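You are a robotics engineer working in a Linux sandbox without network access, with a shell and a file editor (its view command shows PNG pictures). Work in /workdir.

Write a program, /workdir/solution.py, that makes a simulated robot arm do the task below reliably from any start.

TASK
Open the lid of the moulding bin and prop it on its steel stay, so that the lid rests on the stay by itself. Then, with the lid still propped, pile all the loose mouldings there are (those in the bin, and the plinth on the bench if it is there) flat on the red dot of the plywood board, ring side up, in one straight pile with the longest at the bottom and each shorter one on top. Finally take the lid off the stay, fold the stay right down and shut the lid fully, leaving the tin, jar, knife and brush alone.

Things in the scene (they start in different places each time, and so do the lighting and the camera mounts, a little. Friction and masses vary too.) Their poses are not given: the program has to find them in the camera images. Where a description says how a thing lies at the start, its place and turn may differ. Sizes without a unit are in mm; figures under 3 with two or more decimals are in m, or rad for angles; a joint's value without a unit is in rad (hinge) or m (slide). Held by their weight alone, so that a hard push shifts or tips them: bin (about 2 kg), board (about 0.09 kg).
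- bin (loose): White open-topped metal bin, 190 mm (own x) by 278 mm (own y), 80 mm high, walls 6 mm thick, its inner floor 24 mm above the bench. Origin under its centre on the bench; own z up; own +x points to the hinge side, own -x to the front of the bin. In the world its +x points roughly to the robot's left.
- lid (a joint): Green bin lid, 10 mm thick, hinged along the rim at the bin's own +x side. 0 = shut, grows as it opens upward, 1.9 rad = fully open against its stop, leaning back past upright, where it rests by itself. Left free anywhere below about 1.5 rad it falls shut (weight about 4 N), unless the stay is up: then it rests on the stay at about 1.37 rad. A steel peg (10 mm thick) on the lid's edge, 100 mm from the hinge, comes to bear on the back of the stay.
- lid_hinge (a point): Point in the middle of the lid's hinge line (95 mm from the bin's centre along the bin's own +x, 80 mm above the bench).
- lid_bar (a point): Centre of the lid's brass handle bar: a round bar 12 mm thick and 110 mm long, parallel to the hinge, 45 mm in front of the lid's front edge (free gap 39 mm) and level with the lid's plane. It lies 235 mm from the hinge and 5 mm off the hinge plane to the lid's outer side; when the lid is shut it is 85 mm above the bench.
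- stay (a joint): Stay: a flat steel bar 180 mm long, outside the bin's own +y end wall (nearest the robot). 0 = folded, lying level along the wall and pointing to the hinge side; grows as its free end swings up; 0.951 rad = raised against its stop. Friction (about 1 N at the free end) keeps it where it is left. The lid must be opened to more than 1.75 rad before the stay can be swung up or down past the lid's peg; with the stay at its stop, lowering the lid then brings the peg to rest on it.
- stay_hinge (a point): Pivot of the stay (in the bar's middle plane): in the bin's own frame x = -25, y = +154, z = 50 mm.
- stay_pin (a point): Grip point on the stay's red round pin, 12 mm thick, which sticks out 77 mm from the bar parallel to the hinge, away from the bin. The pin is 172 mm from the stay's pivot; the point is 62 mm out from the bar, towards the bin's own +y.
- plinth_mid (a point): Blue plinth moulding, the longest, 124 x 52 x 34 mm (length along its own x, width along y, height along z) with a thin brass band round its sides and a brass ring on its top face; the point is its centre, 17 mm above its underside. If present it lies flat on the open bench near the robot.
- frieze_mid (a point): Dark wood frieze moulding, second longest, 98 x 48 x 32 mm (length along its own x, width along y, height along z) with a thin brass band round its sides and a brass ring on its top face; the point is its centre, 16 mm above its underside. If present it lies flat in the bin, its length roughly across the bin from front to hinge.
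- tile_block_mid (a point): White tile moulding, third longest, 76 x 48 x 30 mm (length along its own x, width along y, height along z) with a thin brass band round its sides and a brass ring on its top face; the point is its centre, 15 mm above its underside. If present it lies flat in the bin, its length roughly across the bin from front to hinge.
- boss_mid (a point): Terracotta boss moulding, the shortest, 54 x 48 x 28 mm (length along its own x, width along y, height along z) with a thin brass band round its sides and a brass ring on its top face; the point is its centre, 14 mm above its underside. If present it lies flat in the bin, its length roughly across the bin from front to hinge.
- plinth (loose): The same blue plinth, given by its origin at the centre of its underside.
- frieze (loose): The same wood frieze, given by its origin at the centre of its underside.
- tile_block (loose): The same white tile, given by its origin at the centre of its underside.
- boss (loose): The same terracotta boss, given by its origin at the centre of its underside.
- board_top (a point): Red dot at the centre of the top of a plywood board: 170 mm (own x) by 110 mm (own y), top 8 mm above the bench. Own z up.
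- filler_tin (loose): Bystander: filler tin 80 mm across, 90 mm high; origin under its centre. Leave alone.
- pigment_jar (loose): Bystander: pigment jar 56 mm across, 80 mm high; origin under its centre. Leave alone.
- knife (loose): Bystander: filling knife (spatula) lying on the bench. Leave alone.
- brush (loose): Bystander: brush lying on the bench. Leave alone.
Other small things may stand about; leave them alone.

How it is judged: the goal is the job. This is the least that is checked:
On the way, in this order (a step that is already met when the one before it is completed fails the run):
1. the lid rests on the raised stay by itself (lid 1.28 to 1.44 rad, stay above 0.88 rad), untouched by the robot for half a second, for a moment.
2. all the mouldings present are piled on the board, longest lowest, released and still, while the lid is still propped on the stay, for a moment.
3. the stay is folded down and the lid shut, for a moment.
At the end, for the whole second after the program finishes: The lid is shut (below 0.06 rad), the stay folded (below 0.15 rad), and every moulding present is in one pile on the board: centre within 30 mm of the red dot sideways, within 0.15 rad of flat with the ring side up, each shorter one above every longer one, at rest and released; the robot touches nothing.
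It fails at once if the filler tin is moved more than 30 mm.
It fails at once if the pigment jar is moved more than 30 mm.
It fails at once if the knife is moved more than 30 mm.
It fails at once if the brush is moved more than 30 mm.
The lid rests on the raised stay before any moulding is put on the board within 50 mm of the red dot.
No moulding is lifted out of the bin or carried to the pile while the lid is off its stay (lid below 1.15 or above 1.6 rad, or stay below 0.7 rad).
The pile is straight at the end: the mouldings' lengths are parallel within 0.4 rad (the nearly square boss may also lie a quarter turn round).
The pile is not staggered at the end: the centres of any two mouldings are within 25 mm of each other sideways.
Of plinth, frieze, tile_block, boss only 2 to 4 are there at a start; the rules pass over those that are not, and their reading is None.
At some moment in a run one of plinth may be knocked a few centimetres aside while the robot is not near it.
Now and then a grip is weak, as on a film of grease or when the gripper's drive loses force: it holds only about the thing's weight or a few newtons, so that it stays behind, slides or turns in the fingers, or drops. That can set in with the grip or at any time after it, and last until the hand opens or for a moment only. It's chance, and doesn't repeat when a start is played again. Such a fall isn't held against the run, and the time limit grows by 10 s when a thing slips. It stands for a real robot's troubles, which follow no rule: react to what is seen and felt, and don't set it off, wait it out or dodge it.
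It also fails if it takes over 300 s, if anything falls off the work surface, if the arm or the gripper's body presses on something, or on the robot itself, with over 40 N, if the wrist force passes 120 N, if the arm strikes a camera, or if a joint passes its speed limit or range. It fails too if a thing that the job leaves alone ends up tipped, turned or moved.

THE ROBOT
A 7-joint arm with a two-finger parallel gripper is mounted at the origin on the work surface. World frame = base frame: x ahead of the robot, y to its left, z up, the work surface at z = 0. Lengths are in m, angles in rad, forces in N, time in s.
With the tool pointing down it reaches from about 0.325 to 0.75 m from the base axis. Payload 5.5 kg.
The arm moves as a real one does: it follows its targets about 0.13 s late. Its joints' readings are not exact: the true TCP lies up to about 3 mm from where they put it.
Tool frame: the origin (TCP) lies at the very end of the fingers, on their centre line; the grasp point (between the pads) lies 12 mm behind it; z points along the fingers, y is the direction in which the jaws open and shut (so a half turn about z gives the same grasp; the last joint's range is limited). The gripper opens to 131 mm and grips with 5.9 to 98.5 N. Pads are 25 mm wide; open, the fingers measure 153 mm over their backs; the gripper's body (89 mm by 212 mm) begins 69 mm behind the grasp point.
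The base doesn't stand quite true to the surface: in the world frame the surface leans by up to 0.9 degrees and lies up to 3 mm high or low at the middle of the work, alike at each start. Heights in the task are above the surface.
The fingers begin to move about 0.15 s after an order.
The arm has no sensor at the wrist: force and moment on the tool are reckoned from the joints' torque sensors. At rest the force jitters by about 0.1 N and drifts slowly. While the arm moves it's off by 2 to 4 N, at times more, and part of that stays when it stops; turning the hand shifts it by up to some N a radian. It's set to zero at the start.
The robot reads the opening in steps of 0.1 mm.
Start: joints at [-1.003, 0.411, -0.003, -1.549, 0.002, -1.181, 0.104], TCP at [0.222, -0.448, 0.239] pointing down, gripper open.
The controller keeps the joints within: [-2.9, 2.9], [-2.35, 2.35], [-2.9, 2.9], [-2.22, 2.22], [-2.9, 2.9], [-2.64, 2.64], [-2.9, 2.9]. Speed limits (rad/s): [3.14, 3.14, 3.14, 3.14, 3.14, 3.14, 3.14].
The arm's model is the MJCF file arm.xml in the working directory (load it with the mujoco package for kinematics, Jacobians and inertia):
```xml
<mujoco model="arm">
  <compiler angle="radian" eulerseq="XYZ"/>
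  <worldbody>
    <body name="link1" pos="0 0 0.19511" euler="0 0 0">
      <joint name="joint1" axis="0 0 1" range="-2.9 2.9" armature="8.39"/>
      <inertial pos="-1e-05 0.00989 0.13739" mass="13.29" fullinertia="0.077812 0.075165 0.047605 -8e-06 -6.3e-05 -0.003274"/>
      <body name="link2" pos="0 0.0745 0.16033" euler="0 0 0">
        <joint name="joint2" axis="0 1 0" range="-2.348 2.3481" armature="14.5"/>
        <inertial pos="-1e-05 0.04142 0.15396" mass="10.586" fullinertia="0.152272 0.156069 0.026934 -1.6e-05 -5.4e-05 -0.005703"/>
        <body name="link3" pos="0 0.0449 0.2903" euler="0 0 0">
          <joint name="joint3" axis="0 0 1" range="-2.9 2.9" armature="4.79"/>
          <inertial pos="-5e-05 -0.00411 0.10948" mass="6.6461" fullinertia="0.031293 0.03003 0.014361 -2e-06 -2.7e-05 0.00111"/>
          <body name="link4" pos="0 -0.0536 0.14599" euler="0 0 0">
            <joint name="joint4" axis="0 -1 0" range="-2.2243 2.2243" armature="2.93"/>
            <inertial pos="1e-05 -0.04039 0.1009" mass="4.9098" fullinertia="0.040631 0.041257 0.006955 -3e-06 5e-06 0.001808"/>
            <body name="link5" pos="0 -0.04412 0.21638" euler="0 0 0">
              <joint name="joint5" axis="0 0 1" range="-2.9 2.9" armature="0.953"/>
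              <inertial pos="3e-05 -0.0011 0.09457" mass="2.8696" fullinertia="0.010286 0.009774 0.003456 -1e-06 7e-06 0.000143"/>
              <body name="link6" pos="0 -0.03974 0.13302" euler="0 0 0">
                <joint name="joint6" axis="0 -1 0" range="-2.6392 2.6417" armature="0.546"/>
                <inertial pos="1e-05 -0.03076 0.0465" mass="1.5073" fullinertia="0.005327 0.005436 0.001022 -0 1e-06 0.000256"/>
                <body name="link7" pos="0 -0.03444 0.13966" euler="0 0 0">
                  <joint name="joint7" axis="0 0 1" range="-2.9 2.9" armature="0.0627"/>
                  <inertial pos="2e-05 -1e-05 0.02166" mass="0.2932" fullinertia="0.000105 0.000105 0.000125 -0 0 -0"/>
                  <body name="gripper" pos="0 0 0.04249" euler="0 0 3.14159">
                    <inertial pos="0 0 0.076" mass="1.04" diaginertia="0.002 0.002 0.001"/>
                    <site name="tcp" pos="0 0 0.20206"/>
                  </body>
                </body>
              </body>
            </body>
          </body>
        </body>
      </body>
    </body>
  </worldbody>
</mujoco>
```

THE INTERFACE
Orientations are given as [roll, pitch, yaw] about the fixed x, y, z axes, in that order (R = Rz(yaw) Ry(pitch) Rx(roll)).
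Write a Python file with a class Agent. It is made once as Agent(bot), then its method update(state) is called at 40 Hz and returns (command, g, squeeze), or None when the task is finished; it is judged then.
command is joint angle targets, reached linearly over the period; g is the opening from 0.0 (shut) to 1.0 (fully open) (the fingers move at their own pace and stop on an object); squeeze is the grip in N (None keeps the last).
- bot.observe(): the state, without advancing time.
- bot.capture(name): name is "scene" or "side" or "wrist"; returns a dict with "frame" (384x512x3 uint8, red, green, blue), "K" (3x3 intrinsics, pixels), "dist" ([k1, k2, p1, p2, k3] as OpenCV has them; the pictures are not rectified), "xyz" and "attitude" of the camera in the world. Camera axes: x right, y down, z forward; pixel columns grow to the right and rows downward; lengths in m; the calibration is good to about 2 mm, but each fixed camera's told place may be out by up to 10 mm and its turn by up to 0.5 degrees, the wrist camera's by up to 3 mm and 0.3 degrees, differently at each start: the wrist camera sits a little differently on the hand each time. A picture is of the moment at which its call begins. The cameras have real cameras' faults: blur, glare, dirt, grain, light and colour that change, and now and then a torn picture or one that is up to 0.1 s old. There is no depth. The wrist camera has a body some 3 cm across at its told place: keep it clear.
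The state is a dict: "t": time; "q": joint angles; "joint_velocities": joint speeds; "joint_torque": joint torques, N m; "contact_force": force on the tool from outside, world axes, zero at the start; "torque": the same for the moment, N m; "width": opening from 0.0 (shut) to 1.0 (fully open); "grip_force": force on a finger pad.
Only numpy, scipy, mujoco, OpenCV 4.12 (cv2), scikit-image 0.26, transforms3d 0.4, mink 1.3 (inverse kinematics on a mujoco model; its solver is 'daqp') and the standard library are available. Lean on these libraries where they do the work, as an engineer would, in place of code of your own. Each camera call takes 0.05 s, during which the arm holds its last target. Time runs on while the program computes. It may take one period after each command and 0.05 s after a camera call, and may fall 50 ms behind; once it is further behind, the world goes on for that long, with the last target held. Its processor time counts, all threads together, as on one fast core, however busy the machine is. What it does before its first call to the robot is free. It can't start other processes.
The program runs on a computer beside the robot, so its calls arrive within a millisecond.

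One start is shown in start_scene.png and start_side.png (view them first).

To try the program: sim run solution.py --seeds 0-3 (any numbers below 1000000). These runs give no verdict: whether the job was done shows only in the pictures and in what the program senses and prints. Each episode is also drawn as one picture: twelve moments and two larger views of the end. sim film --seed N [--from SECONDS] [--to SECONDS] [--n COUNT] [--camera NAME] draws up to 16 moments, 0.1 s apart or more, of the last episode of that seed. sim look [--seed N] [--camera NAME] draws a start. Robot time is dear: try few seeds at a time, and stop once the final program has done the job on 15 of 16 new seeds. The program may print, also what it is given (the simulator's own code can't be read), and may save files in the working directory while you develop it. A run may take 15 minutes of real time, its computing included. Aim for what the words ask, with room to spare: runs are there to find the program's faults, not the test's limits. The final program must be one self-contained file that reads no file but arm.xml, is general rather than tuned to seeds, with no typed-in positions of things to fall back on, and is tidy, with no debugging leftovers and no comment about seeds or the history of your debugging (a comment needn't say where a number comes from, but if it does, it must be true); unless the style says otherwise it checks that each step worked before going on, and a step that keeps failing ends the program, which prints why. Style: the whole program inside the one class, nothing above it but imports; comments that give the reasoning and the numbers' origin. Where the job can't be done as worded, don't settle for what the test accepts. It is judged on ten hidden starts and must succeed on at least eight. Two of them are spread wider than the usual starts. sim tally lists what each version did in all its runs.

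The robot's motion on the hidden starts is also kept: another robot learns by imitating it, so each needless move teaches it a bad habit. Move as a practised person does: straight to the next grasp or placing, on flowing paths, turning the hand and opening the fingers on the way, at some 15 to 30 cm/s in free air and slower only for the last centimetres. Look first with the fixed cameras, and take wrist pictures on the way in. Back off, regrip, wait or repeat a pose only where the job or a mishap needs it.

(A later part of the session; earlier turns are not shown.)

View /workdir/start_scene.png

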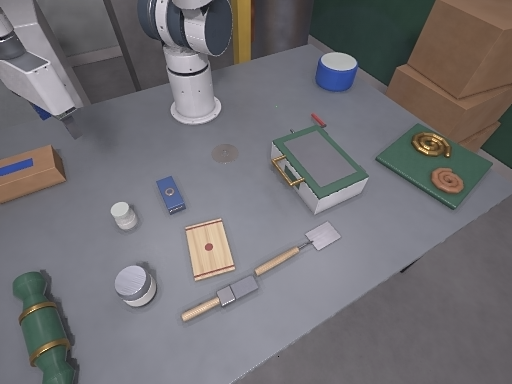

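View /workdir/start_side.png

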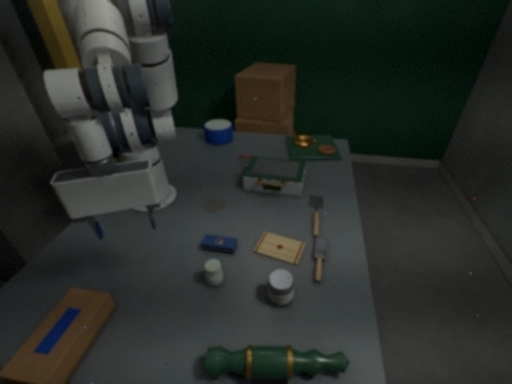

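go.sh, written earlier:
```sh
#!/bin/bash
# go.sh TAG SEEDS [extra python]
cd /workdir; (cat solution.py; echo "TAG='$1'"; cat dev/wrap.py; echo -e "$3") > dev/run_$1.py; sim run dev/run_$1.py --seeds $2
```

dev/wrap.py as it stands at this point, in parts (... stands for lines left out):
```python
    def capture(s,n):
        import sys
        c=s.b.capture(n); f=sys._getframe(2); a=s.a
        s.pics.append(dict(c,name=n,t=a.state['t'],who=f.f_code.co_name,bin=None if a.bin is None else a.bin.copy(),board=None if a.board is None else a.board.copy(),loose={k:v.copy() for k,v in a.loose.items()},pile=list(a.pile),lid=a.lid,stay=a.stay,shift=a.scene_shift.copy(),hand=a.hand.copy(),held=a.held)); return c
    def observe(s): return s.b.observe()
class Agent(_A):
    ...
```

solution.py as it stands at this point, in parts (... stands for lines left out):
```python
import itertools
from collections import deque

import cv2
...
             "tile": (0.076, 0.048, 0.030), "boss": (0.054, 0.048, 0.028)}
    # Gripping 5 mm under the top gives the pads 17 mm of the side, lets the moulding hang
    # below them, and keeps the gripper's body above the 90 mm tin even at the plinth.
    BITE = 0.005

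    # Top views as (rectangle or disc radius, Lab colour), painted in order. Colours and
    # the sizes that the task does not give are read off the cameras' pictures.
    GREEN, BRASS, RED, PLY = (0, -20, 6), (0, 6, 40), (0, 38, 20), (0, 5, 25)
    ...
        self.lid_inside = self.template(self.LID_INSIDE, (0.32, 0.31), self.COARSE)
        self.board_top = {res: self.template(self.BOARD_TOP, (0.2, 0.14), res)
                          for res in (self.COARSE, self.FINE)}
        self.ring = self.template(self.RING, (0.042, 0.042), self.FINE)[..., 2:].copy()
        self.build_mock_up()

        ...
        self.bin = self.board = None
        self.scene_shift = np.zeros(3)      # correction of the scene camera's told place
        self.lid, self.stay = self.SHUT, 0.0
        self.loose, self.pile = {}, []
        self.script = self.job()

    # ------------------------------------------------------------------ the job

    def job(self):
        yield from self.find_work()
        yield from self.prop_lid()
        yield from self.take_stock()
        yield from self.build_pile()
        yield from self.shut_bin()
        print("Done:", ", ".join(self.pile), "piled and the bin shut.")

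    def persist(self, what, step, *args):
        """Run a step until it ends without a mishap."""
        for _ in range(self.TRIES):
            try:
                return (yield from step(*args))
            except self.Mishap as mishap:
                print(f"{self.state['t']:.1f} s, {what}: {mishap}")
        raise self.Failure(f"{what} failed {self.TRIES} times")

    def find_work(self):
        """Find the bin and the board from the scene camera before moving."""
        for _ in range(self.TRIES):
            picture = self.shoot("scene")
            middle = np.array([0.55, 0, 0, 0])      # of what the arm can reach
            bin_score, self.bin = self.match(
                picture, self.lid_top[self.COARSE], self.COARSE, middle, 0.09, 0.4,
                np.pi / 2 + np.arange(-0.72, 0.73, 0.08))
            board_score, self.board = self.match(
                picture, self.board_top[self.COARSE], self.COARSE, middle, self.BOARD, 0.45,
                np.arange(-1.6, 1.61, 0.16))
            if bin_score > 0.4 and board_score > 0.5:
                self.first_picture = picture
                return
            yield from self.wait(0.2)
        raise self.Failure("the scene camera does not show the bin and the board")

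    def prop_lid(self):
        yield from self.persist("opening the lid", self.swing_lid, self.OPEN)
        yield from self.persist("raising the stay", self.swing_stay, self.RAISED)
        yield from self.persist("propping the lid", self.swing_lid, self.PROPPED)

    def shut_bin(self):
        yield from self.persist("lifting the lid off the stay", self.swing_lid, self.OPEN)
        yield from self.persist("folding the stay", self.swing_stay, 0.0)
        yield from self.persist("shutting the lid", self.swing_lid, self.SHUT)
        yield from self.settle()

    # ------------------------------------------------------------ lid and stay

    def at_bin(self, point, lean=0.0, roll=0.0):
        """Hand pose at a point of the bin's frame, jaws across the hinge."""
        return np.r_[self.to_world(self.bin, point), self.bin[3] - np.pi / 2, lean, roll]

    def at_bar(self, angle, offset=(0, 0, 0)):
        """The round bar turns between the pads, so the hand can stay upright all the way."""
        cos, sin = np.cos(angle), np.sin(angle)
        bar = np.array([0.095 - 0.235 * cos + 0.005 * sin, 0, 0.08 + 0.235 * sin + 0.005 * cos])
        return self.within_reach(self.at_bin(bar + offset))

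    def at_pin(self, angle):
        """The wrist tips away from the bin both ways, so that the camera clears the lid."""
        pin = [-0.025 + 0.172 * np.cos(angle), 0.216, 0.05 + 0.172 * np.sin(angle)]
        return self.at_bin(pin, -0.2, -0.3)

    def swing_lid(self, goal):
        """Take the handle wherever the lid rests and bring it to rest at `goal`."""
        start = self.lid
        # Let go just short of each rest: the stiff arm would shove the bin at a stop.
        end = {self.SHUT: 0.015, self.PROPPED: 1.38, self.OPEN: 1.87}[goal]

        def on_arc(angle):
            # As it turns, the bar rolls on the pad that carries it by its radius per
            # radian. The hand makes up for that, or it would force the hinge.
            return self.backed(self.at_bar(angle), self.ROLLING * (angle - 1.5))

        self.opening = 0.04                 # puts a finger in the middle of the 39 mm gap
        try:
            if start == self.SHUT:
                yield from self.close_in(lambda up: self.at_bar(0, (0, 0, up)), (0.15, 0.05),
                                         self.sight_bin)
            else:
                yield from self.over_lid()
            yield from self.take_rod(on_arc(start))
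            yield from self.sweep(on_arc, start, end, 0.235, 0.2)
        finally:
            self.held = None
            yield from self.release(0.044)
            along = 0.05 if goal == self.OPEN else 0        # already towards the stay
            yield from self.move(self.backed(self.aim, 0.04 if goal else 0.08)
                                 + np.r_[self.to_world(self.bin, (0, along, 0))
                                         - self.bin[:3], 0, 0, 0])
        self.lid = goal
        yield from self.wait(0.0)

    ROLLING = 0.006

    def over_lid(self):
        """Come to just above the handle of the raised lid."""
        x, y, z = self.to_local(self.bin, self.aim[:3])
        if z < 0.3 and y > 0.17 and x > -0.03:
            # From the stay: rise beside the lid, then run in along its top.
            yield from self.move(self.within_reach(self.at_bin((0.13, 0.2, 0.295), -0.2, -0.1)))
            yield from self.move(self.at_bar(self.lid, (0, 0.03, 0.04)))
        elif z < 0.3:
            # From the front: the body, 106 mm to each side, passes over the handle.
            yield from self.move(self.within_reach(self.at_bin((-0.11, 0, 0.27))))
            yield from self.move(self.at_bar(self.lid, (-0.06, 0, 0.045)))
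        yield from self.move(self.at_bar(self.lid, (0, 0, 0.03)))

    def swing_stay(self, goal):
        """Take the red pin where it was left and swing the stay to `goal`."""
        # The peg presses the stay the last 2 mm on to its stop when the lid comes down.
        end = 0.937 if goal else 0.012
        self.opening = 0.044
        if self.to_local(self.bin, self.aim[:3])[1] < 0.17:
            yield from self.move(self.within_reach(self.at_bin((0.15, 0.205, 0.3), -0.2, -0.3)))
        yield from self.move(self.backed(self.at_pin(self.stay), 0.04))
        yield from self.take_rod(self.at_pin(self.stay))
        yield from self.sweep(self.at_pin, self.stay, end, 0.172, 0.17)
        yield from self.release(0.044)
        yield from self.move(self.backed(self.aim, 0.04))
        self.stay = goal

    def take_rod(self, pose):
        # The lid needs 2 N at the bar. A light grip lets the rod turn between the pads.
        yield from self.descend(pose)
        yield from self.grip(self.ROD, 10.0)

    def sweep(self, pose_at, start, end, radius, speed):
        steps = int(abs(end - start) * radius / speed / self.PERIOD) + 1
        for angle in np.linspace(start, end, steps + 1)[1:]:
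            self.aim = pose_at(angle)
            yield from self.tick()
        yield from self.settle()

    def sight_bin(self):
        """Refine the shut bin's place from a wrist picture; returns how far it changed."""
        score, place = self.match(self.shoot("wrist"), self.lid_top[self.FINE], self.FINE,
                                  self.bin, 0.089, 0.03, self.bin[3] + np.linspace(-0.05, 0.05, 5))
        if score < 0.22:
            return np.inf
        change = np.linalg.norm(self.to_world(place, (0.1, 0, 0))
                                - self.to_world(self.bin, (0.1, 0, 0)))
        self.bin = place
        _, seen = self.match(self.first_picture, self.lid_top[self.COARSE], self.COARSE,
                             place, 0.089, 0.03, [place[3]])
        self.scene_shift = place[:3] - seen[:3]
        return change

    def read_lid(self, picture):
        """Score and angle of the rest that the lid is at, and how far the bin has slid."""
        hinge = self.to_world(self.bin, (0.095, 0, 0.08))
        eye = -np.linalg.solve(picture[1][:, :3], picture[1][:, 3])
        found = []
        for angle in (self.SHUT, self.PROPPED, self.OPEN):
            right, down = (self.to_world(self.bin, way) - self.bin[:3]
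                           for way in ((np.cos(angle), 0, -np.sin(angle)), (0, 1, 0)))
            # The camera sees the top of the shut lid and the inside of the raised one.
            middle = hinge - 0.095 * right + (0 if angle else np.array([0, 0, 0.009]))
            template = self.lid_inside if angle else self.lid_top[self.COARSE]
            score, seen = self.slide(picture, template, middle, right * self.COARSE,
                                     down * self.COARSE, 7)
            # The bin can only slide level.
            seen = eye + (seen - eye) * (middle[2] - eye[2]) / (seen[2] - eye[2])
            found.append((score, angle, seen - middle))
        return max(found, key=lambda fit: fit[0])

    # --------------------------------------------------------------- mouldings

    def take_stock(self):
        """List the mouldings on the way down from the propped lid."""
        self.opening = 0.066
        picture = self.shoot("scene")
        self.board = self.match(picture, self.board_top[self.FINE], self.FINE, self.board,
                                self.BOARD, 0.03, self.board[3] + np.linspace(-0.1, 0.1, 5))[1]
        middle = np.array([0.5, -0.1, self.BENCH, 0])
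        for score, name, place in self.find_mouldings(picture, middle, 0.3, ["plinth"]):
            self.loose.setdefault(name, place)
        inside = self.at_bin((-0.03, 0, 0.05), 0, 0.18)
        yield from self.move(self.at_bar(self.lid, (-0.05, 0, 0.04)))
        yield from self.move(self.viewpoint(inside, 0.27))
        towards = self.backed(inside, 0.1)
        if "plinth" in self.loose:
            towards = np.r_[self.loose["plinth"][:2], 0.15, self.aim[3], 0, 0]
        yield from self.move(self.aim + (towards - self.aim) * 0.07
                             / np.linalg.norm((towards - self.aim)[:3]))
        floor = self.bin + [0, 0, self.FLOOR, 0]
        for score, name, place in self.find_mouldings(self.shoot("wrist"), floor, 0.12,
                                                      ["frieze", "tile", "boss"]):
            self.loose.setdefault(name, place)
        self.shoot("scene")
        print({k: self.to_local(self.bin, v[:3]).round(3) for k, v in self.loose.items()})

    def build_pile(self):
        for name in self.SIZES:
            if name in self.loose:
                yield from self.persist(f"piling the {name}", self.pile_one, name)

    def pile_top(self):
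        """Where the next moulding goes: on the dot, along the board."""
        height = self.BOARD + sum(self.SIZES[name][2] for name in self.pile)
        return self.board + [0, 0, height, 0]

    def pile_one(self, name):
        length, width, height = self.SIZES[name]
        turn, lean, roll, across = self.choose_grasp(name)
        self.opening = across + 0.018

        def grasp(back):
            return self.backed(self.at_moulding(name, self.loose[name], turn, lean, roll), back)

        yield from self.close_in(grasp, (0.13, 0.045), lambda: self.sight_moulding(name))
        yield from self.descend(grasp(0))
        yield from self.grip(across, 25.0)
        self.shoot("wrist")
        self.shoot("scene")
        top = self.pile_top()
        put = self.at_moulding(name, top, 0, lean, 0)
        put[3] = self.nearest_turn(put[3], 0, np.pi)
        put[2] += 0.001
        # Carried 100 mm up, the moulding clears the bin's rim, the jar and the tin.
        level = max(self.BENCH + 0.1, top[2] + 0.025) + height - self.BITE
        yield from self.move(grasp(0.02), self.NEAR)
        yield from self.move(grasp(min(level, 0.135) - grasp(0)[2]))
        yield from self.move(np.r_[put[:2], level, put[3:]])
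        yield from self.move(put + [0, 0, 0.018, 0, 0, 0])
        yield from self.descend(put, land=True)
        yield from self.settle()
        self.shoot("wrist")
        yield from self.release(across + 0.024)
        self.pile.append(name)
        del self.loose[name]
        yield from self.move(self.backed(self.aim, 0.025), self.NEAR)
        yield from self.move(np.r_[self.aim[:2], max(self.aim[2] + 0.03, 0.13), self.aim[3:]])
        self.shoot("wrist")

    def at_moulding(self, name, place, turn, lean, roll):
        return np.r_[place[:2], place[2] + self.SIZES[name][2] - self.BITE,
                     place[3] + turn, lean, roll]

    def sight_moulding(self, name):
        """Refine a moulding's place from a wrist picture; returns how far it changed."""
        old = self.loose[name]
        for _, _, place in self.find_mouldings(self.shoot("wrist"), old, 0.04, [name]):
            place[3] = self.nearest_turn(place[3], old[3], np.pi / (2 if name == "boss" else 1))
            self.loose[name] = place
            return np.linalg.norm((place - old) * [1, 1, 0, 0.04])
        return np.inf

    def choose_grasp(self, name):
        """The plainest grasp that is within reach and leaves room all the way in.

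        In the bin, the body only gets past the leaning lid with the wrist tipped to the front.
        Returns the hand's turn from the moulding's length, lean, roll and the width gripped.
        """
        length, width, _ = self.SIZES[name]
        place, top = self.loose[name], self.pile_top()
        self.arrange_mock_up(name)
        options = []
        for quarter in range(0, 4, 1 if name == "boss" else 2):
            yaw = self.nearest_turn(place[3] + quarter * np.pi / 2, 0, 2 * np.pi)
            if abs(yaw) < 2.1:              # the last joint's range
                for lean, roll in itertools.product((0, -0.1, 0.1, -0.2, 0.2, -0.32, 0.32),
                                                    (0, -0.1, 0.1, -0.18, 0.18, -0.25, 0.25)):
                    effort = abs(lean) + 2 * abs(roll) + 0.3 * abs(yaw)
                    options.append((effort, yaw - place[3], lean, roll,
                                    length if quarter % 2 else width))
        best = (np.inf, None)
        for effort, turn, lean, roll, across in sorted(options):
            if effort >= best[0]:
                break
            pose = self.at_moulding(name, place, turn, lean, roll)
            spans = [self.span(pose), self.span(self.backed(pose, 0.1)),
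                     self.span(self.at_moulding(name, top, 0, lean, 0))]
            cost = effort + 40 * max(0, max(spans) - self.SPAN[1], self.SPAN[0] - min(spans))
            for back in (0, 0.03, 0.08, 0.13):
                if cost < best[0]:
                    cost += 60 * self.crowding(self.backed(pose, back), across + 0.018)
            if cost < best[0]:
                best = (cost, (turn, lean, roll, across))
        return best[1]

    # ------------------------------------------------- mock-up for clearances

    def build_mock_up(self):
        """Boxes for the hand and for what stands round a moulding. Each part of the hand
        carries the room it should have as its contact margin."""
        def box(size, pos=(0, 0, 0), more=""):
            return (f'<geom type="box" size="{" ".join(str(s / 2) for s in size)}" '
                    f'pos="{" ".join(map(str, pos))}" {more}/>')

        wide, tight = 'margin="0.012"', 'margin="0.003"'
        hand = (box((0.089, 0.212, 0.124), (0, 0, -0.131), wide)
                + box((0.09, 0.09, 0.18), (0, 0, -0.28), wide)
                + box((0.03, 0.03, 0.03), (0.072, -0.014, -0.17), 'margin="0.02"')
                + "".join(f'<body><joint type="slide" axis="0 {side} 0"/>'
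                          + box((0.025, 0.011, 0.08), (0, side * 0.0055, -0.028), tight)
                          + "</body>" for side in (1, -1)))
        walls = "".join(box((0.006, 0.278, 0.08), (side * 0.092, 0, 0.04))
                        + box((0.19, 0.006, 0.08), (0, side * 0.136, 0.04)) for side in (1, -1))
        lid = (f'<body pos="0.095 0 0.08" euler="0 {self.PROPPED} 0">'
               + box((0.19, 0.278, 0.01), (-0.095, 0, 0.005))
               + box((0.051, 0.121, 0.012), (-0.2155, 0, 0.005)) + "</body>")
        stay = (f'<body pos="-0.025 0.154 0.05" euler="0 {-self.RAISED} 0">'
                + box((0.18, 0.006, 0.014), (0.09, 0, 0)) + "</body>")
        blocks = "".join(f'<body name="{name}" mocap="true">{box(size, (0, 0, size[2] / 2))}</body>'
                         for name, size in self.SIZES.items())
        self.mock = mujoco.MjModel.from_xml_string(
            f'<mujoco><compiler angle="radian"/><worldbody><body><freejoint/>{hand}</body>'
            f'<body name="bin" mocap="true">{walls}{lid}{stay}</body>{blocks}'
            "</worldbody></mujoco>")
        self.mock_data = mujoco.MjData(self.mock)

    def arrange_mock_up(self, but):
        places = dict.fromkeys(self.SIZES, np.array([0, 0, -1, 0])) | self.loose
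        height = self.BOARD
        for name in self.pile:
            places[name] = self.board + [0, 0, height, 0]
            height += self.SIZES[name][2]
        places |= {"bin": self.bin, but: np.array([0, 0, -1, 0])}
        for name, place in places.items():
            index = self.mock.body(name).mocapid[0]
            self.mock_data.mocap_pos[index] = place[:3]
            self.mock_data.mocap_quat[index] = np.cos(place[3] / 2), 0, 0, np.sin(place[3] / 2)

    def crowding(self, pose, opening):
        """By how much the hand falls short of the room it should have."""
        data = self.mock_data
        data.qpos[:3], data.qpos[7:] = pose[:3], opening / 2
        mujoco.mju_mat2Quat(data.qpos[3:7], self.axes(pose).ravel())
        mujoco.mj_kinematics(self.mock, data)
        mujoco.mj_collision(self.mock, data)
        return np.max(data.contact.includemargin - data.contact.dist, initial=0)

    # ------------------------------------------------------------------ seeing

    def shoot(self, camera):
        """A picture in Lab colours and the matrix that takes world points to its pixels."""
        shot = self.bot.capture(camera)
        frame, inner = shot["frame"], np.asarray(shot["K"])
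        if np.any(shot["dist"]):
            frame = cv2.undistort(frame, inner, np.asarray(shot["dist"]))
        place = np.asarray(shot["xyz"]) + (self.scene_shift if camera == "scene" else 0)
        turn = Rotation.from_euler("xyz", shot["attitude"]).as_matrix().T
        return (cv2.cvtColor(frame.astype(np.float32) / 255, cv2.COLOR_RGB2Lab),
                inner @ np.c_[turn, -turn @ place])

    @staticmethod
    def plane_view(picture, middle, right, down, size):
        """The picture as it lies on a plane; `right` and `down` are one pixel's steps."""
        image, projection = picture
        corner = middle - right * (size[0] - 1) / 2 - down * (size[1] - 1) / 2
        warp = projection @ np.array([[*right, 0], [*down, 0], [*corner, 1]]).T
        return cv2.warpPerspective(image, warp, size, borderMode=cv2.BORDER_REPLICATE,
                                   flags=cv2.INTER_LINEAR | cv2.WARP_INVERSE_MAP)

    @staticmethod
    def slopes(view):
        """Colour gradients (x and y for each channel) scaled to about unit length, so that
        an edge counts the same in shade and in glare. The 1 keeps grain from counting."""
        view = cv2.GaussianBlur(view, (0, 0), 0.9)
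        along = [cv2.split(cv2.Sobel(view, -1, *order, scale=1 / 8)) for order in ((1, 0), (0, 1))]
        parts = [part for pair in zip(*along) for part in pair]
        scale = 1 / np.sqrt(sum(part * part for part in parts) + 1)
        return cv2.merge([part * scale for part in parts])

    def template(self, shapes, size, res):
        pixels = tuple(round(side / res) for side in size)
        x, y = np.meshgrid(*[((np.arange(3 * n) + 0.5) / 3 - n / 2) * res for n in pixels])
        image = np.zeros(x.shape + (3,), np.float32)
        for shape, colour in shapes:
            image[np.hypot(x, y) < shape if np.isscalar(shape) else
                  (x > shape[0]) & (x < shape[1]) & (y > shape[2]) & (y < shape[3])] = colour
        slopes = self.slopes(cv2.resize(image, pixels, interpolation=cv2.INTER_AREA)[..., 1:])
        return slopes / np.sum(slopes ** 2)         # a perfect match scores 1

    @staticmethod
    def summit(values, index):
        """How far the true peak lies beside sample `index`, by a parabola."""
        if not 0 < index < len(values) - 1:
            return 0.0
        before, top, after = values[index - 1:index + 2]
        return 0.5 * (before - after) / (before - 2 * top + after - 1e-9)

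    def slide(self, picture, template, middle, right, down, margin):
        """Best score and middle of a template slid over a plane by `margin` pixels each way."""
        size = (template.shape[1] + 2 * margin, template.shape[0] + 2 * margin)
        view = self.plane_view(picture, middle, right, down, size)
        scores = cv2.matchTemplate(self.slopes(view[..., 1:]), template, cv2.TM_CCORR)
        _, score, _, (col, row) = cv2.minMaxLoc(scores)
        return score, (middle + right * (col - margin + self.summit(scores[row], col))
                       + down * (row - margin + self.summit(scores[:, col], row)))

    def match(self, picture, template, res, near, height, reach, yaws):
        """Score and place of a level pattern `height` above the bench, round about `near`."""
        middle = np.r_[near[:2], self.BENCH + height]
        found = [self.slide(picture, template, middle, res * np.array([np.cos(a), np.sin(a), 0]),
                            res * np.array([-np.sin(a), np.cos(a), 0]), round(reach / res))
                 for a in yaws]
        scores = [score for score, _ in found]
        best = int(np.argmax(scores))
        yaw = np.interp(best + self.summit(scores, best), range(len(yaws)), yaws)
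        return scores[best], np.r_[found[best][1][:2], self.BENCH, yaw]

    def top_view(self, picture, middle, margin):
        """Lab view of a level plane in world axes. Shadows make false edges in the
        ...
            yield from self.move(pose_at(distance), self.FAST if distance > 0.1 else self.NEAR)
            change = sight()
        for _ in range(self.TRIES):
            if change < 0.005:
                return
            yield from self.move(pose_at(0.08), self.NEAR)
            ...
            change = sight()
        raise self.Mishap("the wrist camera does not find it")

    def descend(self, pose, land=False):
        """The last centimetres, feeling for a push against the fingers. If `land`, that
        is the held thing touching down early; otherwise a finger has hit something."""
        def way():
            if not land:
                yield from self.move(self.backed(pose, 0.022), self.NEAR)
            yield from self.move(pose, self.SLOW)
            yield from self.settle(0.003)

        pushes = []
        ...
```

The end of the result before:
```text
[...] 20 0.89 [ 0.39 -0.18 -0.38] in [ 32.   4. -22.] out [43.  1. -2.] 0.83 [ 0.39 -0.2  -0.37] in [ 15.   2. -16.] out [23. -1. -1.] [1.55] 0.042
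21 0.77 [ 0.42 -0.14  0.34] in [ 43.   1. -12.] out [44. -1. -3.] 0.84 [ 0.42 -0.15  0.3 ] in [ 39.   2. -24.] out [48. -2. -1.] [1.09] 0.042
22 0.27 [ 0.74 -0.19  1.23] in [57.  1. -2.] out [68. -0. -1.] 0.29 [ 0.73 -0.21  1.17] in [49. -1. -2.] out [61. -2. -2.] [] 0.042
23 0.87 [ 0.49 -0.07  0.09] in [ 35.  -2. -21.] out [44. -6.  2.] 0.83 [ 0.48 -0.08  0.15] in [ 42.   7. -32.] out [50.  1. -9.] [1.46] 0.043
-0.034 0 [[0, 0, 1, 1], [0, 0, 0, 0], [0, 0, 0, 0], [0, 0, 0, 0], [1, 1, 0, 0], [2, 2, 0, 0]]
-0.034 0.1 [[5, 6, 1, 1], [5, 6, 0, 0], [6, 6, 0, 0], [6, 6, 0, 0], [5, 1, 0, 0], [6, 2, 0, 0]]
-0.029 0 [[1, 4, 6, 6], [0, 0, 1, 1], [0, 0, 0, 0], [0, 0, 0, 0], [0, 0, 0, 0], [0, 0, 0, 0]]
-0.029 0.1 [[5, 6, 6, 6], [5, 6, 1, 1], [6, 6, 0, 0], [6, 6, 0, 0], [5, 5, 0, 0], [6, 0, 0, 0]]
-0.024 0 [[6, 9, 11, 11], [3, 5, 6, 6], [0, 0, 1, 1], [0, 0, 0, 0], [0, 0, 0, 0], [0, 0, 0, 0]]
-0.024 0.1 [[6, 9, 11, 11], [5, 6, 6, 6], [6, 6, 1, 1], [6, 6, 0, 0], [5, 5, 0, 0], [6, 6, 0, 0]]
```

```bash
cd /workdir; python - <<'E'
s=open('solution.py').read()
a=s.index("    # ------------------------------------------------------------------ the job")
b=s.index("    def choose_grasp")
new='''    # ------------------------------------------------------------------ the job

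    def job(self):
        yield from self.find_work()
        yield from self.set_bin(self.PROPPED, self.RAISED)
        yield from self.take_stock()
        yield from self.build_pile()
        yield from self.set_bin(self.SHUT, 0.0)
        print(f"Done: piled {', '.join(self.pile)}; the bin is shut.")

    def report(self, step, mishap):
        """Note a mishap, and give up on a step that keeps having them."""
        print(f"{self.state['t']:.1f} s, {step}: {mishap}")
        self.mishaps[step] += 1
        if self.mishaps[step] >= self.TRIES:
            raise self.Failure(f"{step} failed {self.TRIES} times")

    def find_work(self):
        """Find the bin, the board and the plinth with the fixed cameras before moving."""
        middle = np.array([0.55, 0])        # of what the arm can reach
        while True:
            picture = self.first_picture = self.shoot("scene")
            bin_score, self.bin = self.match(
                picture, self.lid_top[self.COARSE], self.COARSE, middle, 0.089, 0.4,
                np.pi / 2 + np.arange(-0.72, 0.73, 0.08))
            board_score, self.board = self.match(
                picture, self.board_top[self.COARSE], self.COARSE, middle, self.BOARD, 0.45,
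                np.arange(-1.6, 1.61, 0.16))
            if bin_score > 0.4 and board_score > 0.5:
                break
            self.report("looking for the bin and the board", "the scene camera does not show both")
            yield from self.wait(0.2)
        self.board = self.match(picture, self.board_top[self.FINE], self.FINE, self.board,
                                self.BOARD, 0.012, self.board[3] + np.linspace(-0.1, 0.1, 5))[1]
        # Glare can bleach the plinth for one camera, but not for both at once.
        if not self.find_plinth(picture, middle, 0.42):
            self.find_plinth(self.shoot("side"), middle, 0.42)

    # ------------------------------------------------------------ lid and stay

    def set_bin(self, lid, stay):
        """Bring lid and stay to the given angles from wherever they are seen to be.
        The stay only passes the lid's peg while the lid is fully open."""
        while True:
            if abs(self.stay - stay) < 0.1:
                if self.lid == lid:
                    return
                yield from self.swing_lid(lid)
            elif self.lid == self.OPEN:
                yield from self.swing_stay(stay)
            else:
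                yield from self.swing_lid(self.OPEN)

    def at_bin(self, point, lean=0.0, roll=0.0):
        """Hand pose at a point of the bin's frame, jaws across the hinge."""
        return np.r_[self.to_world(self.bin, point), self.bin[3] - np.pi / 2, lean, roll]

    def at_bar(self, angle, offset=(0, 0, 0)):
        """The round bar turns between the pads, so the hand can stay upright all the way."""
        cos, sin = np.cos(angle), np.sin(angle)
        bar = np.array([0.095 - 0.235 * cos + 0.005 * sin, 0, 0.08 + 0.235 * sin + 0.005 * cos])
        return self.within_reach(self.at_bin(bar + offset))

    def at_pin(self, angle):
        """The wrist tips away from the bin both ways, so that the camera clears the lid."""
        pin = [-0.025 + 0.172 * np.cos(angle), 0.216, 0.05 + 0.172 * np.sin(angle)]
        return self.at_bin(pin, -0.2, -0.3)

    def beside_lid(self):
        """Turning point between handle and pin: level with the open lid's top, past its end."""
        return self.within_reach(self.at_bin((0.14, 0.2, 0.295), -0.2, -0.2))

    def swing_lid(self, goal):
        """Take the handle wherever the lid rests and bring it to rest at `goal`."""
        # Let go just short of each rest: the stiff arm would shove the bin at a stop.
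        step, end, leave = {self.SHUT: ("shutting the lid", 0.015, [(0, 0, 0.07)]),
                            self.PROPPED: ("propping the lid", 1.38,
                                           [(0, 0, 0.03), (-0.04, 0, 0.04)]),
                            self.OPEN: ("opening the lid", 1.87, [(0, 0.05, 0.035)])}[goal]
        mishap = None
        self.opening = 0.04                 # puts a finger in the middle of the 39 mm gap
        try:
            yield from self.over_handle()
            yield from self.descend(self.at_bar(self.lid))
            # The lid needs 2 N at the bar. Gripped any harder than this, the turning bar
            # winds itself along the pads and drags or lifts the bin.
            yield from self.grip(self.ROD, 7.0)
            yield from self.sweep(self.at_bar, self.lid, end, 0.235)
        except self.Mishap as caught:
            mishap = caught
        yield from self.release(0.044)
        if mishap:
            yield from self.move(self.within_reach(self.aim + [0, 0, 0.05, 0, 0, 0]))
            yield from self.wait(0.5)       # for the lid to fall
        else:
            self.lid = goal
            for offset in leave:
                yield from self.move(self.at_bar(end, offset))
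            if goal == self.SHUT:
                yield from self.settle(0.005)
        self.check_bin()
        if self.lid != goal:
            self.report(step, mishap or "the lid did not stay where it was put")

    def over_handle(self):
        """Come to just above the handle."""
        if self.lid == self.SHUT:
            yield from self.close_in(lambda up: self.at_bar(0, (0, 0, up)), (0.15, 0.05),
                                     self.sight_bin)
            self.true_scene_camera()
            return
        x, y, z = self.to_local(self.bin, self.aim[:3])
        if y > 0.17 and x > 0:
            yield from self.move(self.at_bar(self.lid, (0, 0.04, 0.04)))
        elif x < 0 and z < 0.3:
            # From the front the body, 106 mm to each side, has to pass over the handle.
            yield from self.move(self.within_reach(self.at_bin((-0.11, 0, 0.27))))
            yield from self.move(self.at_bar(self.lid, (-0.06, 0, 0.045)))
        yield from self.move(self.at_bar(self.lid, (0, 0, 0.03)))

    def swing_stay(self, goal):
        """Take the red pin where it was left and swing the stay to `goal`."""
        # The peg presses the stay the last 2 mm on to its stop when the lid comes down.
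        step, end = ("raising the stay", 0.937) if goal else ("folding the stay", 0.012)
        mishap = None
        self.opening = 0.044
        yield from self.move(self.beside_lid())
        try:
            yield from self.move(self.backed(self.at_pin(self.stay), 0.05))
            yield from self.descend(self.at_pin(self.stay))
            yield from self.grip(self.ROD, 10.0)
            yield from self.sweep(self.at_pin, self.stay, end, 0.172)
            self.stay = goal
        except self.Mishap as caught:
            mishap = caught
        yield from self.release(0.044)
        yield from self.move(self.backed(self.aim, 0.04))
        yield from self.move(self.beside_lid())
        self.check_bin()
        if abs(self.stay - goal) >= 0.1:
            self.report(step, mishap or f"the stay stands at {self.stay:.2f} rad")

    def sweep(self, pose_at, start, end, radius):
        """Follow an arc about a hinge at 0.2 m/s."""
        steps = int(abs(end - start) * radius / 0.2 / self.PERIOD) + 1
        for angle in np.linspace(start, end, steps + 1)[1:]:
            self.aim = pose_at(angle)
            yield from self.tick()
        yield from self.settle(0.003)

    def sight_bin(self):
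        """Refine the shut bin's place from a wrist picture; returns how far it changed."""
        score, place = self.match(self.shoot("wrist"), self.lid_top[self.FINE], self.FINE,
                                  self.bin, 0.089, 0.03, self.bin[3] + np.linspace(-0.05, 0.05, 5))
        if score < 0.22:
            return np.inf
        change = np.linalg.norm(self.to_world(place, (0.1, 0, 0))
                                - self.to_world(self.bin, (0.1, 0, 0)))
        self.bin = place
        return change

    def true_scene_camera(self):
        """The wrist camera places the untouched bin far better than the scene camera
        does. The difference corrects the scene camera and what it has seen."""
        if self.first_picture is not None:
            _, seen = self.match(self.first_picture, self.lid_top[self.COARSE], self.COARSE,
                                 self.bin, 0.089, 0.03, [self.bin[3]])
            self.scene_shift = self.bin[:3] - seen[:3]
            self.board[:3] += self.scene_shift
            self.first_picture = None

    def check_bin(self):
        """See how lid and stay stand and whether the bin has slid. Where the arm hides
        one of them, what was felt stands."""
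        picture = self.last_picture = self.shoot("scene")
        score, angle, slid = self.read_lid(picture)
        if score > 0.25:
            self.lid = angle
        if score > 0.5 and self.lid != self.SHUT:       # a shut bin gets a wrist picture
            self.bin = self.bin + np.r_[slid, 0]
        score, angle = self.read_stay(picture)
        if self.lid == self.PROPPED:                    # nothing else would hold it there
            self.stay = self.RAISED
        elif score > 6:
            # Within the reading's own error of an end, the stay is at that end.
            self.stay = 0.0 if angle < 0.1 else self.RAISED if angle > self.RAISED - 0.1 else angle
        elif self.lid == self.SHUT:
            self.stay = 0.0

    def read_lid(self, picture):
        """Score and angle of the rest that the lid is at, and how far the bin has slid."""
        hinge = self.to_world(self.bin, (0.095, 0, 0.08))
        eye = -np.linalg.solve(picture[1][:, :3], picture[1][:, 3])
        found = []
        for angle in (self.SHUT, self.PROPPED, self.OPEN):
            right, down = (self.to_world(self.bin, way) - self.bin[:3]
                           for way in ((np.cos(angle), 0, -np.sin(angle)), (0, 1, 0)))
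            # The camera sees the top of the shut lid and the inside of the raised one.
            middle = hinge - 0.095 * right + (0 if angle else np.array([0, 0, 0.009]))
            template = self.lid_inside if angle else self.lid_top[self.COARSE]
            score, seen = self.slide(picture, template, middle, right * self.COARSE,
                                     down * self.COARSE, 7)
            # The bin can only slide level.
            seen = eye + (seen - eye) * (middle[2] - eye[2]) / (seen[2] - eye[2])
            found.append((score, angle, seen - middle))
        return max(found, key=lambda fit: fit[0])

    def read_stay(self, picture):
        """The angle at which the pin's outer half is redder than its sides, and by how much."""
        angles = np.arange(-0.2, 1.15, 0.02)
        along = (self.to_world(self.bin, (0, 1, 0)) - self.bin[:3]) * 0.004
        redness = np.array([
            self.plane_view(picture, self.at_pin(angle)[:3] - 2 * along, along,
                            np.array([0, 0, 0.001]), (10, 2))[..., 1].mean() for angle in angles])
        ridge = redness[5:-5] - np.maximum(redness[:-10], redness[10:])
        return ridge.max(), angles[5 + np.argmax(ridge)]

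    # --------------------------------------------------------------- mouldings

    def find_plinth(self, picture, near, reach):
        score, place = self.match(picture, self.plinth_top, self.COARSE, near,
                                  self.SIZES["plinth"][2], reach, np.arange(-1.6, 1.61, 0.2))
        if score > 0.58:
            self.places["plinth"] = place
        return score > 0.58

    def take_stock(self):
        """List the mouldings on the way down from the propped lid."""
        self.opening = 0.066
        floor, names = self.bin + [0, 0, self.FLOOR, 0], ["frieze", "tile", "boss"]
        from_scene = self.find_mouldings(self.last_picture, floor, 0.12, names)
        inside = self.at_bin((-0.03, 0, 0.05), 0, 0.18)
        yield from self.move(self.viewpoint(inside, 0.27))
        towards = self.backed(inside, 0.1)
        if "plinth" in self.places:
            # It may have been knocked aside since the start.
            self.find_plinth(self.last_picture, self.places["plinth"], 0.1)
            towards = np.r_[self.places["plinth"][:2], 0.15, self.aim[3], 0, 0]
        # By the end of these 70 mm the trailing hand is at the viewpoint.
        yield from self.move(self.aim + (towards - self.aim) * 0.07
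                             / np.linalg.norm((towards - self.aim)[:3]))
        # The sharper wrist picture has the first word; the scene camera adds what it missed.
        for _, name, place in self.find_mouldings(self.shoot("wrist"), floor, 0.12, names) + from_scene:
            if (name not in self.places and self.in_bin(place)
                    and all(np.linalg.norm((place - other)[:2]) > 0.045
                            for other in self.places.values())):
                self.places[name] = place
        if len(self.places) < 2:
            raise self.Failure("fewer than two mouldings were found")

    def in_bin(self, place):
        return np.all(np.abs(self.to_local(self.bin, place[:3])[:2]) < (0.08, 0.125))

    def in_pile(self, count):
        """The place on top of the first `count` mouldings: over the dot, along the board."""
        height = self.BOARD + sum(self.SIZES[name][2] for name in self.pile[:count])
        return self.board + [0, 0, height, 0]

    def lies_right(self, name, place, count, within=0.01):
        """Less than half the 25 mm and 0.4 rad allowed between any two mouldings."""
        off = place - self.in_pile(count)
        return (np.linalg.norm(off[:3]) < within
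                and abs(self.nearest_turn(off[3], 0, self.symmetry(name))) < 0.18)

    @staticmethod
    def symmetry(name):
        return np.pi / 2 if name == "boss" else np.pi

    def build_pile(self):
        order = [name for name in self.SIZES if name in self.places]
        while len(self.pile) < len(order):
            name = order[len(self.pile)]
            try:
                yield from self.pile_one(name)
            except self.Mishap as mishap:
                self.report(f"piling the {name}", mishap)
                yield from self.recover(name)

    def pile_one(self, name):
        turn, lean, roll, across = self.choose_grasp(name)
        self.opening = across + self.PLAY

        def grasp(back):
            return self.backed(self.at_moulding(name, self.places[name], turn, lean, roll), back)

        # After a mishap it may lie on anything, so the hand then feels its way down.
        fresh = not self.mishaps[f"piling the {name}"]
        if fresh and self.in_bin(self.places[name]):    # already placed by a wrist picture
            yield from self.move(grasp(0.12))
            yield from self.close_in(grasp, (0.045,), lambda: self.sight_moulding(name, 0.03))
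        else:
            yield from self.close_in(grasp, (0.13, 0.045), lambda: self.sight_moulding(name, 0.08))
        yield from self.descend(grasp(0), self.SLOW if fresh else 0.03)
        self.check_pile()
        yield from self.grip(across, 25.0)

        # Pads that close on it tilted hold it by two edges, level as it lay. So it is set
        # down with the same tilt, except that on the bare board the body's low end has to
        # stay above the 90 mm tin; the edge that then lands first gets room.
        top = self.in_pile(len(self.pile))
        put = self.at_moulding(name, top, 0, lean, roll if self.pile else np.clip(roll, -0.08, 0.08))
        put[2] += 0.001 + across / 2 * abs(roll - put[5])
        put[3] = self.nearest_turn(put[3], 0, np.pi)
        # Carried 100 mm up, it clears the bin's rim, the jar and the tin.
        hang = self.SIZES[name][2] - self.BITE
        clear = self.BENCH + 0.1 + hang
        yield from self.move(grasp(0.015), self.NEAR)
        yield from self.move(grasp(max(clear - grasp(0)[2], 0.03)))
        level = max(clear, put[2] + 0.03)
        if level > self.aim[2] + 0.01:                  # up to a tall pile's height early
            yield from self.move(np.r_[(self.aim[:2] + put[:2]) / 2, level,
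                                       (self.aim[3:] + put[3:]) / 2])
        yield from self.move(np.r_[put[:2], level, put[3:]])
        yield from self.move(put + [0, 0, 0.018, 0, 0, 0])
        yield from self.descend(put, self.SLOW, land=True)
        yield from self.release(across + 0.026)
        self.places[name] = top
        yield from self.move(self.backed(self.aim, 0.02), self.NEAR)
        yield from self.move(self.backed(self.aim, max(0.025, clear - self.aim[2])))
        if self.sight_moulding(name, 0.04) == np.inf:
            self.sight_moulding(name, 0.04, must=True)
        if not self.lies_right(name, self.places[name], len(self.pile)):
            raise self.Mishap("it does not lie straight on the pile")
        self.pile.append(name)

    def at_moulding(self, name, place, turn, lean, roll):
        return np.r_[place[:2], place[2] + self.SIZES[name][2] - self.BITE,
                     place[3] + turn, lean, roll]

    def sight_moulding(self, name, reach, must=False):
        """Refine a moulding's place from a wrist picture; returns how far it changed."""
        old = self.places[name]
        for _, _, place in self.find_mouldings(self.shoot("wrist"), old, reach, [name]):
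            place[3] = self.nearest_turn(place[3], old[3], self.symmetry(name))
            self.places[name] = place
            return np.linalg.norm((place - old) * [1, 1, 0, 0.04])
        if must:
            raise self.Mishap("it is not to be seen ring up where it was put")
        return np.inf

    def check_pile(self):
        """With the hand away from the pile, the scene camera shows if that has been knocked."""
        if self.pile:
            name, count = self.pile[-1], len(self.pile) - 1
            found = self.find_mouldings(self.shoot("scene"), self.in_pile(count), 0.07, [name])
            if found and np.linalg.norm((found[0][2] - self.in_pile(count))[:2]) > 0.018:
                raise self.Mishap(f"the {name} has moved on the pile")

    def recover(self, name):
        """Let go, draw back, and find out where `name` and the top of the pile lie now."""
        spot = self.hand.copy()
        yield from self.release(0.075)
        yield from self.move(self.backed(self.aim, max(0.17 - self.aim[2], 0.02)))
        seen = {}
        # First from where the hand is, then over the board, half way back and over the bin.
        board = np.r_[self.board[:3], spot[3], 0, 0]
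        inside = self.at_bin((-0.03, 0, 0.05), 0, 0.18)
        for view in (None, board, (board + inside) / 2, inside):
            if view is not None:
                yield from self.move(self.viewpoint(view, 0.27))
            yield from self.settle(0.003)
            self.survey(self.shoot("wrist"), spot if view is None else view, seen)
            from_scene = {}
            self.survey(self.shoot("scene"), board, from_scene)
            known = from_scene | seen
            covers = name in known and known[name][1][2] > self.in_pile(len(self.pile))[2] - 0.004
            if name in known and (covers or not self.pile or self.pile[-1] in known):
                break
        else:
            raise self.Failure(f"the {name} or the top of the pile no longer lies ring up")
        self.places |= {other: place for other, (_, place) in known.items() if other in self.places}
        for count, other in enumerate(self.pile):
            if not self.lies_right(other, self.places[other], count, 0.014):
                del self.pile[count:]
                break
        else:
            if name in seen and self.lies_right(name, self.places[name], len(self.pile)):
                self.pile.append(name)                  # it fell where it belongs
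        self.check_bin()
        if self.lid != self.PROPPED:
            yield from self.move(self.viewpoint(inside, 0.3))
            yield from self.set_bin(self.PROPPED, self.RAISED)
            yield from self.move(self.viewpoint(inside, 0.27))

    def survey(self, picture, near, seen):
        """Enter in `seen` the best (score, place) of each moulding round about `near`.
        A picture has no depth, so each thing that could carry one is tried in turn."""
        def on_bench(place):
            if np.all(np.abs(self.to_local(self.board, place[:3])[:2]) < (0.085, 0.055)):
                place[2] += self.BOARD
            return not self.in_bin(place)

        def on_pile(place):
            return np.linalg.norm((place - self.board)[:2]) < 0.05

        levels = [(self.BENCH, on_bench), (self.BENCH + self.FLOOR, self.in_bin)]
        levels += [(self.in_pile(count + 1)[2], on_pile) for count in range(len(self.pile))]
        for level, fits in levels:
            for score, name, place in self.find_mouldings(
                    picture, np.r_[near[:2], level], 0.25, list(self.places)):
                if fits(place) and score > seen.get(name, (0,))[0]:
                    seen[name] = score, place

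'''
s=s[:a]+new+s[b:]
def rep(x,y,n=1):
    global s
    assert s.count(x)>=1,x
    s=s.replace(x,y)
rep("from collections import deque","from collections import Counter, deque")
rep("""    BITE = 0.005
""","""    BITE = 0.005
    PLAY = 0.018        # the jaws open this much wider than a moulding; more meets the bin's wall
""")
rep("""    RING = [""","""    BLUE = (0, 8, -32)
    PLINTH_TOP = [((-0.062, 0.062, -0.026, 0.026), BLUE), (0.015, BRASS), (0.009, BLUE)]
    RING = [""")
rep("""        self.ring = self""","""        self.plinth_top = self.template(self.PLINTH_TOP, (0.15, 0.08), self.COARSE)
        self.ring = self""")
rep("""        self.loose, self.pile = {}, []
""","""        self.first_picture = self.last_picture = None
        self.places, self.pile = {}, []     # of all the mouldings; those piled, lowest first
        self.mishaps = Counter()
""")
rep("place, top = self.loose[name], self.pile_top()","place, top = self.places[name], self.in_pile(len(self.pile))")
rep("(0, -0.1, 0.1, -0.18, 0.18, -0.25, 0.25)","(0, -0.1, 0.1, -0.18, 0.18, -0.22, 0.22)")
rep("2 * abs(roll) + 0.3 * abs(yaw)","2 * abs(roll) + 0.6 * abs(yaw)")
rep("""            for back in (0, 0.03, 0.08, 0.13):
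                if cost < best[0]:
                    cost += 60 * self.crowding(self.backed(pose, back), across + 0.018)
""","""            if cost < best[0]:
                cost += 60 * max(self.crowding(self.backed(pose, back), across + self.PLAY)
                                 for back in (0, 0.03, 0.08, 0.13))
""")
a=s.index("        places = dict.fromkeys"); b=s.index("        for name, place in places.items():")
s=s[:a]+"""        away = np.array([0, 0, -1, 0])
        places = dict.fromkeys(self.SIZES, away) | self.places | {"bin": self.bin, but: away}
"""+s[b:]
rep("def descend(self, pose, land=False):","def descend(self, pose, speed=SLOW, land=False):")
rep("""            yield from self.move(pose, self.SLOW)
            yield from self.settle(0.003)""","""            yield from self.move(pose, speed)
            yield from self.settle(0.0015 if land else 0.004)""")
rep("if change < 0.005:","if change < 0.006:")
open('solution.py','w').write(s)
w=open('dev/wrap.py').read().replace("loose={k:v.copy() for k,v in a.loose.items()}","places={k:v.copy() for k,v in a.places.items()}")
w+='''    def read_lid(s,p):
        r=super().read_lid(p); s.rl=r; return r
    def read_stay(s,p):
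        r=super().read_stay(p)
        if VERB: print('  %.1f lid %.2f %.2f'%(s.state['t'],*s.rl[:2]),(1000*s.rl[2][:2]).round(0),'stay %.0f %.2f'%r)
        return r
    def choose_grasp(s,n):
        r=super().choose_grasp(n)
        if VERB: print('  %.1f'%s.state['t'],n,(1000*s.to_local(s.bin,s.places[n][:3])).round(),np.round(r,2))
        return r
    def release(s,o):
        if VERB and s.held and s.held>.03: print('    release w %.1f'%(s.width()*1000),'Fz %.0f'%s.state['contact_force'][2])
        return super().release(o)
VERB=True
'''
open('dev/wrap.py','w').write(w)
E
python -m pyflakes solution.py; dev/go.sh b 0,6,14,20
```

```text
seed 0: ran (41.63 s, 0.47 s of it while the program computed)
  peaks (forces smoothed over 0.04 s; joint_speed as a share of its limit): {'wrist_N': 20.21, 'joint_speed': 0.46}
  printed:
      7.5 lid 0.69 1.90 [-0.  6.] stay 15 0.06
      12.1 lid 0.71 1.90 [2. 1.] stay 2 0.86
      15.7 lid 0.60 1.37 [-4. 10.] stay 10 1.00
      16.3 frieze [-43.  77.  24.] [0.   0.   0.1  0.05]
        release w 48.7 Fz -2
      21.2 boss [-48. -77.  24.] [0.   0.   0.1  0.05]
        release w 48.6 Fz -1
      30.2 lid 0.69 1.90 [1. 5.] stay 7 0.98
      34.8 lid 0.72 1.90 [ 4. -0.] stay 16 0.04
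      40.3 lid 0.46 0.00 [ 4. -2.] stay 0 0.18
    Done: piled frieze, boss; the bin is shut.
    log b 0
seed 6: ran (45.78 s, 0.43 s of it while the program computed)
  peaks (forces smoothed over 0.04 s; joint_speed as a share of its limit): {'wrist_N': 13.84, 'joint_speed': 0.38}
  printed:
      8.2 lid 0.56 1.90 [-3.  8.] stay 20 0.02
      12.7 lid 0.67 1.90 [-4.  0.] stay 4 0.68
      16.3 lid 0.49 1.37 [-1.  8.] stay 3 0.66
      17.0 plinth [-338.  111.   -0.] [0.   0.   0.   0.05]
        release w 51.9 Fz -3
      22.5 boss [-42.  73.  24.] [0.   0.   0.1  0.05]
        release w 48.6 Fz -1
      34.5 lid 0.59 1.90 [-1. -2.] stay 1 0.98
      39.0 lid 0.67 1.90 [5. 1.] stay 16 0.02
      44.4 lid 0.55 0.00 [ 3. -3.] stay 1 0.18
    Done: piled plinth, boss; the bin is shut.
    log b 6
seed 14: ran (64.8 s, 0.85 s of it while the program computed)
  peaks (forces smoothed over 0.04 s; joint_speed as a share of its limit): {'wrist_N': 12.67, 'joint_speed': 0.41}
  printed:
      7.8 lid 0.79 1.90 [0. 6.] stay 24 -0.00
      12.4 lid 0.85 1.90 [-4. -1.] stay 9 1.00
      16.0 lid 0.70 1.37 [-1.  3.] stay 1 0.46
      16.7 plinth [-284.  199.   -0.] [0.   0.   0.   0.05]
        release w 51.9 Fz -3
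      22.0 tile [-44.  75.  24.] [0.   0.   0.1  0.05]
    24.1 s, piling the tile: the plinth has moved on the pile
      25.3 lid 0.68 1.37 [1. 0.] stay 1 0.12
      25.3 plinth [-291.   11.    8.] [0.   0.   0.   0.05]
        release w 51.9 Fz -3
      30.4 tile [-46.  76.  24.] [0.   0.   0.1  0.05]
    33.8 s, piling the tile: it slipped out of the fingers
      34.8 lid 0.66 1.37 [1. 0.] stay 1 0.12
      34.8 tile [-39.  83.  24.] [0.   0.   0.1  0.05]
    37.8 s, piling the tile: it slipped out of the fingers
      38.8 lid 0.65 1.37 [1. 0.] stay 1 0.22
      38.8 plinth [-230.   17.   42.] [0.   0.   0.   0.05]
    42.7 s, piling the plinth: the jaws stopped at 0 mm
      43.8 lid 0.72 1.37 [-3.  0.] stay 2 0.46
      43.8 tile [-31.  84.  24.] [0.   0.   0.18 0.05]
        release w 49.6 Fz -2
      53.5 lid 0.82 1.90 [1. 1.] stay 5 0.94
      58.0 lid 0.84 1.90 [1. 0.] stay 23 -0.00
      63.5 lid 0.57 0.00 [ 3. -2.] stay 1 -0.08
    Done: piled plinth, tile; the bin is shut.
    log b 14
seed 20: ran (47.67 s, 0.42 s of it while the program computed)
  peaks (forces smoothed over 0.04 s; joint_speed as a share of its limit): {'wrist_N': 15.34, 'joint_speed': 0.38}
  printed:
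      7.4 lid 0.86 1.90 [3. 3.] stay 11 0.04
      11.9 lid 0.94 1.90 [-1. -1.] stay 10 0.94
      15.5 lid 0.62 1.37 [-4.  7.] stay 12 1.04
      16.2 plinth [-304.  180.   -0.] [0.   0.   0.   0.05]
        release w 51.9 Fz -1
      21.7 frieze [-39. -79.  24.] [0.   0.   0.18 0.05]
        release w 49.5 Fz 0
      26.9 boss [-35.  72.  24.] [0.   0.   0.18 0.05]
        release w 49.6 Fz -1
      36.4 lid 0.88 1.90 [ 4. -7.] stay 11 0.96
      40.9 lid 0.95 1.90 [ 1. -1.] stay 10 0.04
      46.3 lid 0.69 0.00 [ 0. -1.] stay 13 -0.02
    Done: piled plinth, frieze, boss; the bin is shut.
    log b 20
seed 0 drawn, picture: /workdir/pics/film_39_0.png
seed 6 drawn, picture: /workdir/pics/film_39_6.png
seed 14 drawn, picture: /workdir/pics/film_39_14.png
seed 20 drawn, picture: /workdir/pics/film_39_20.png
4 run
```

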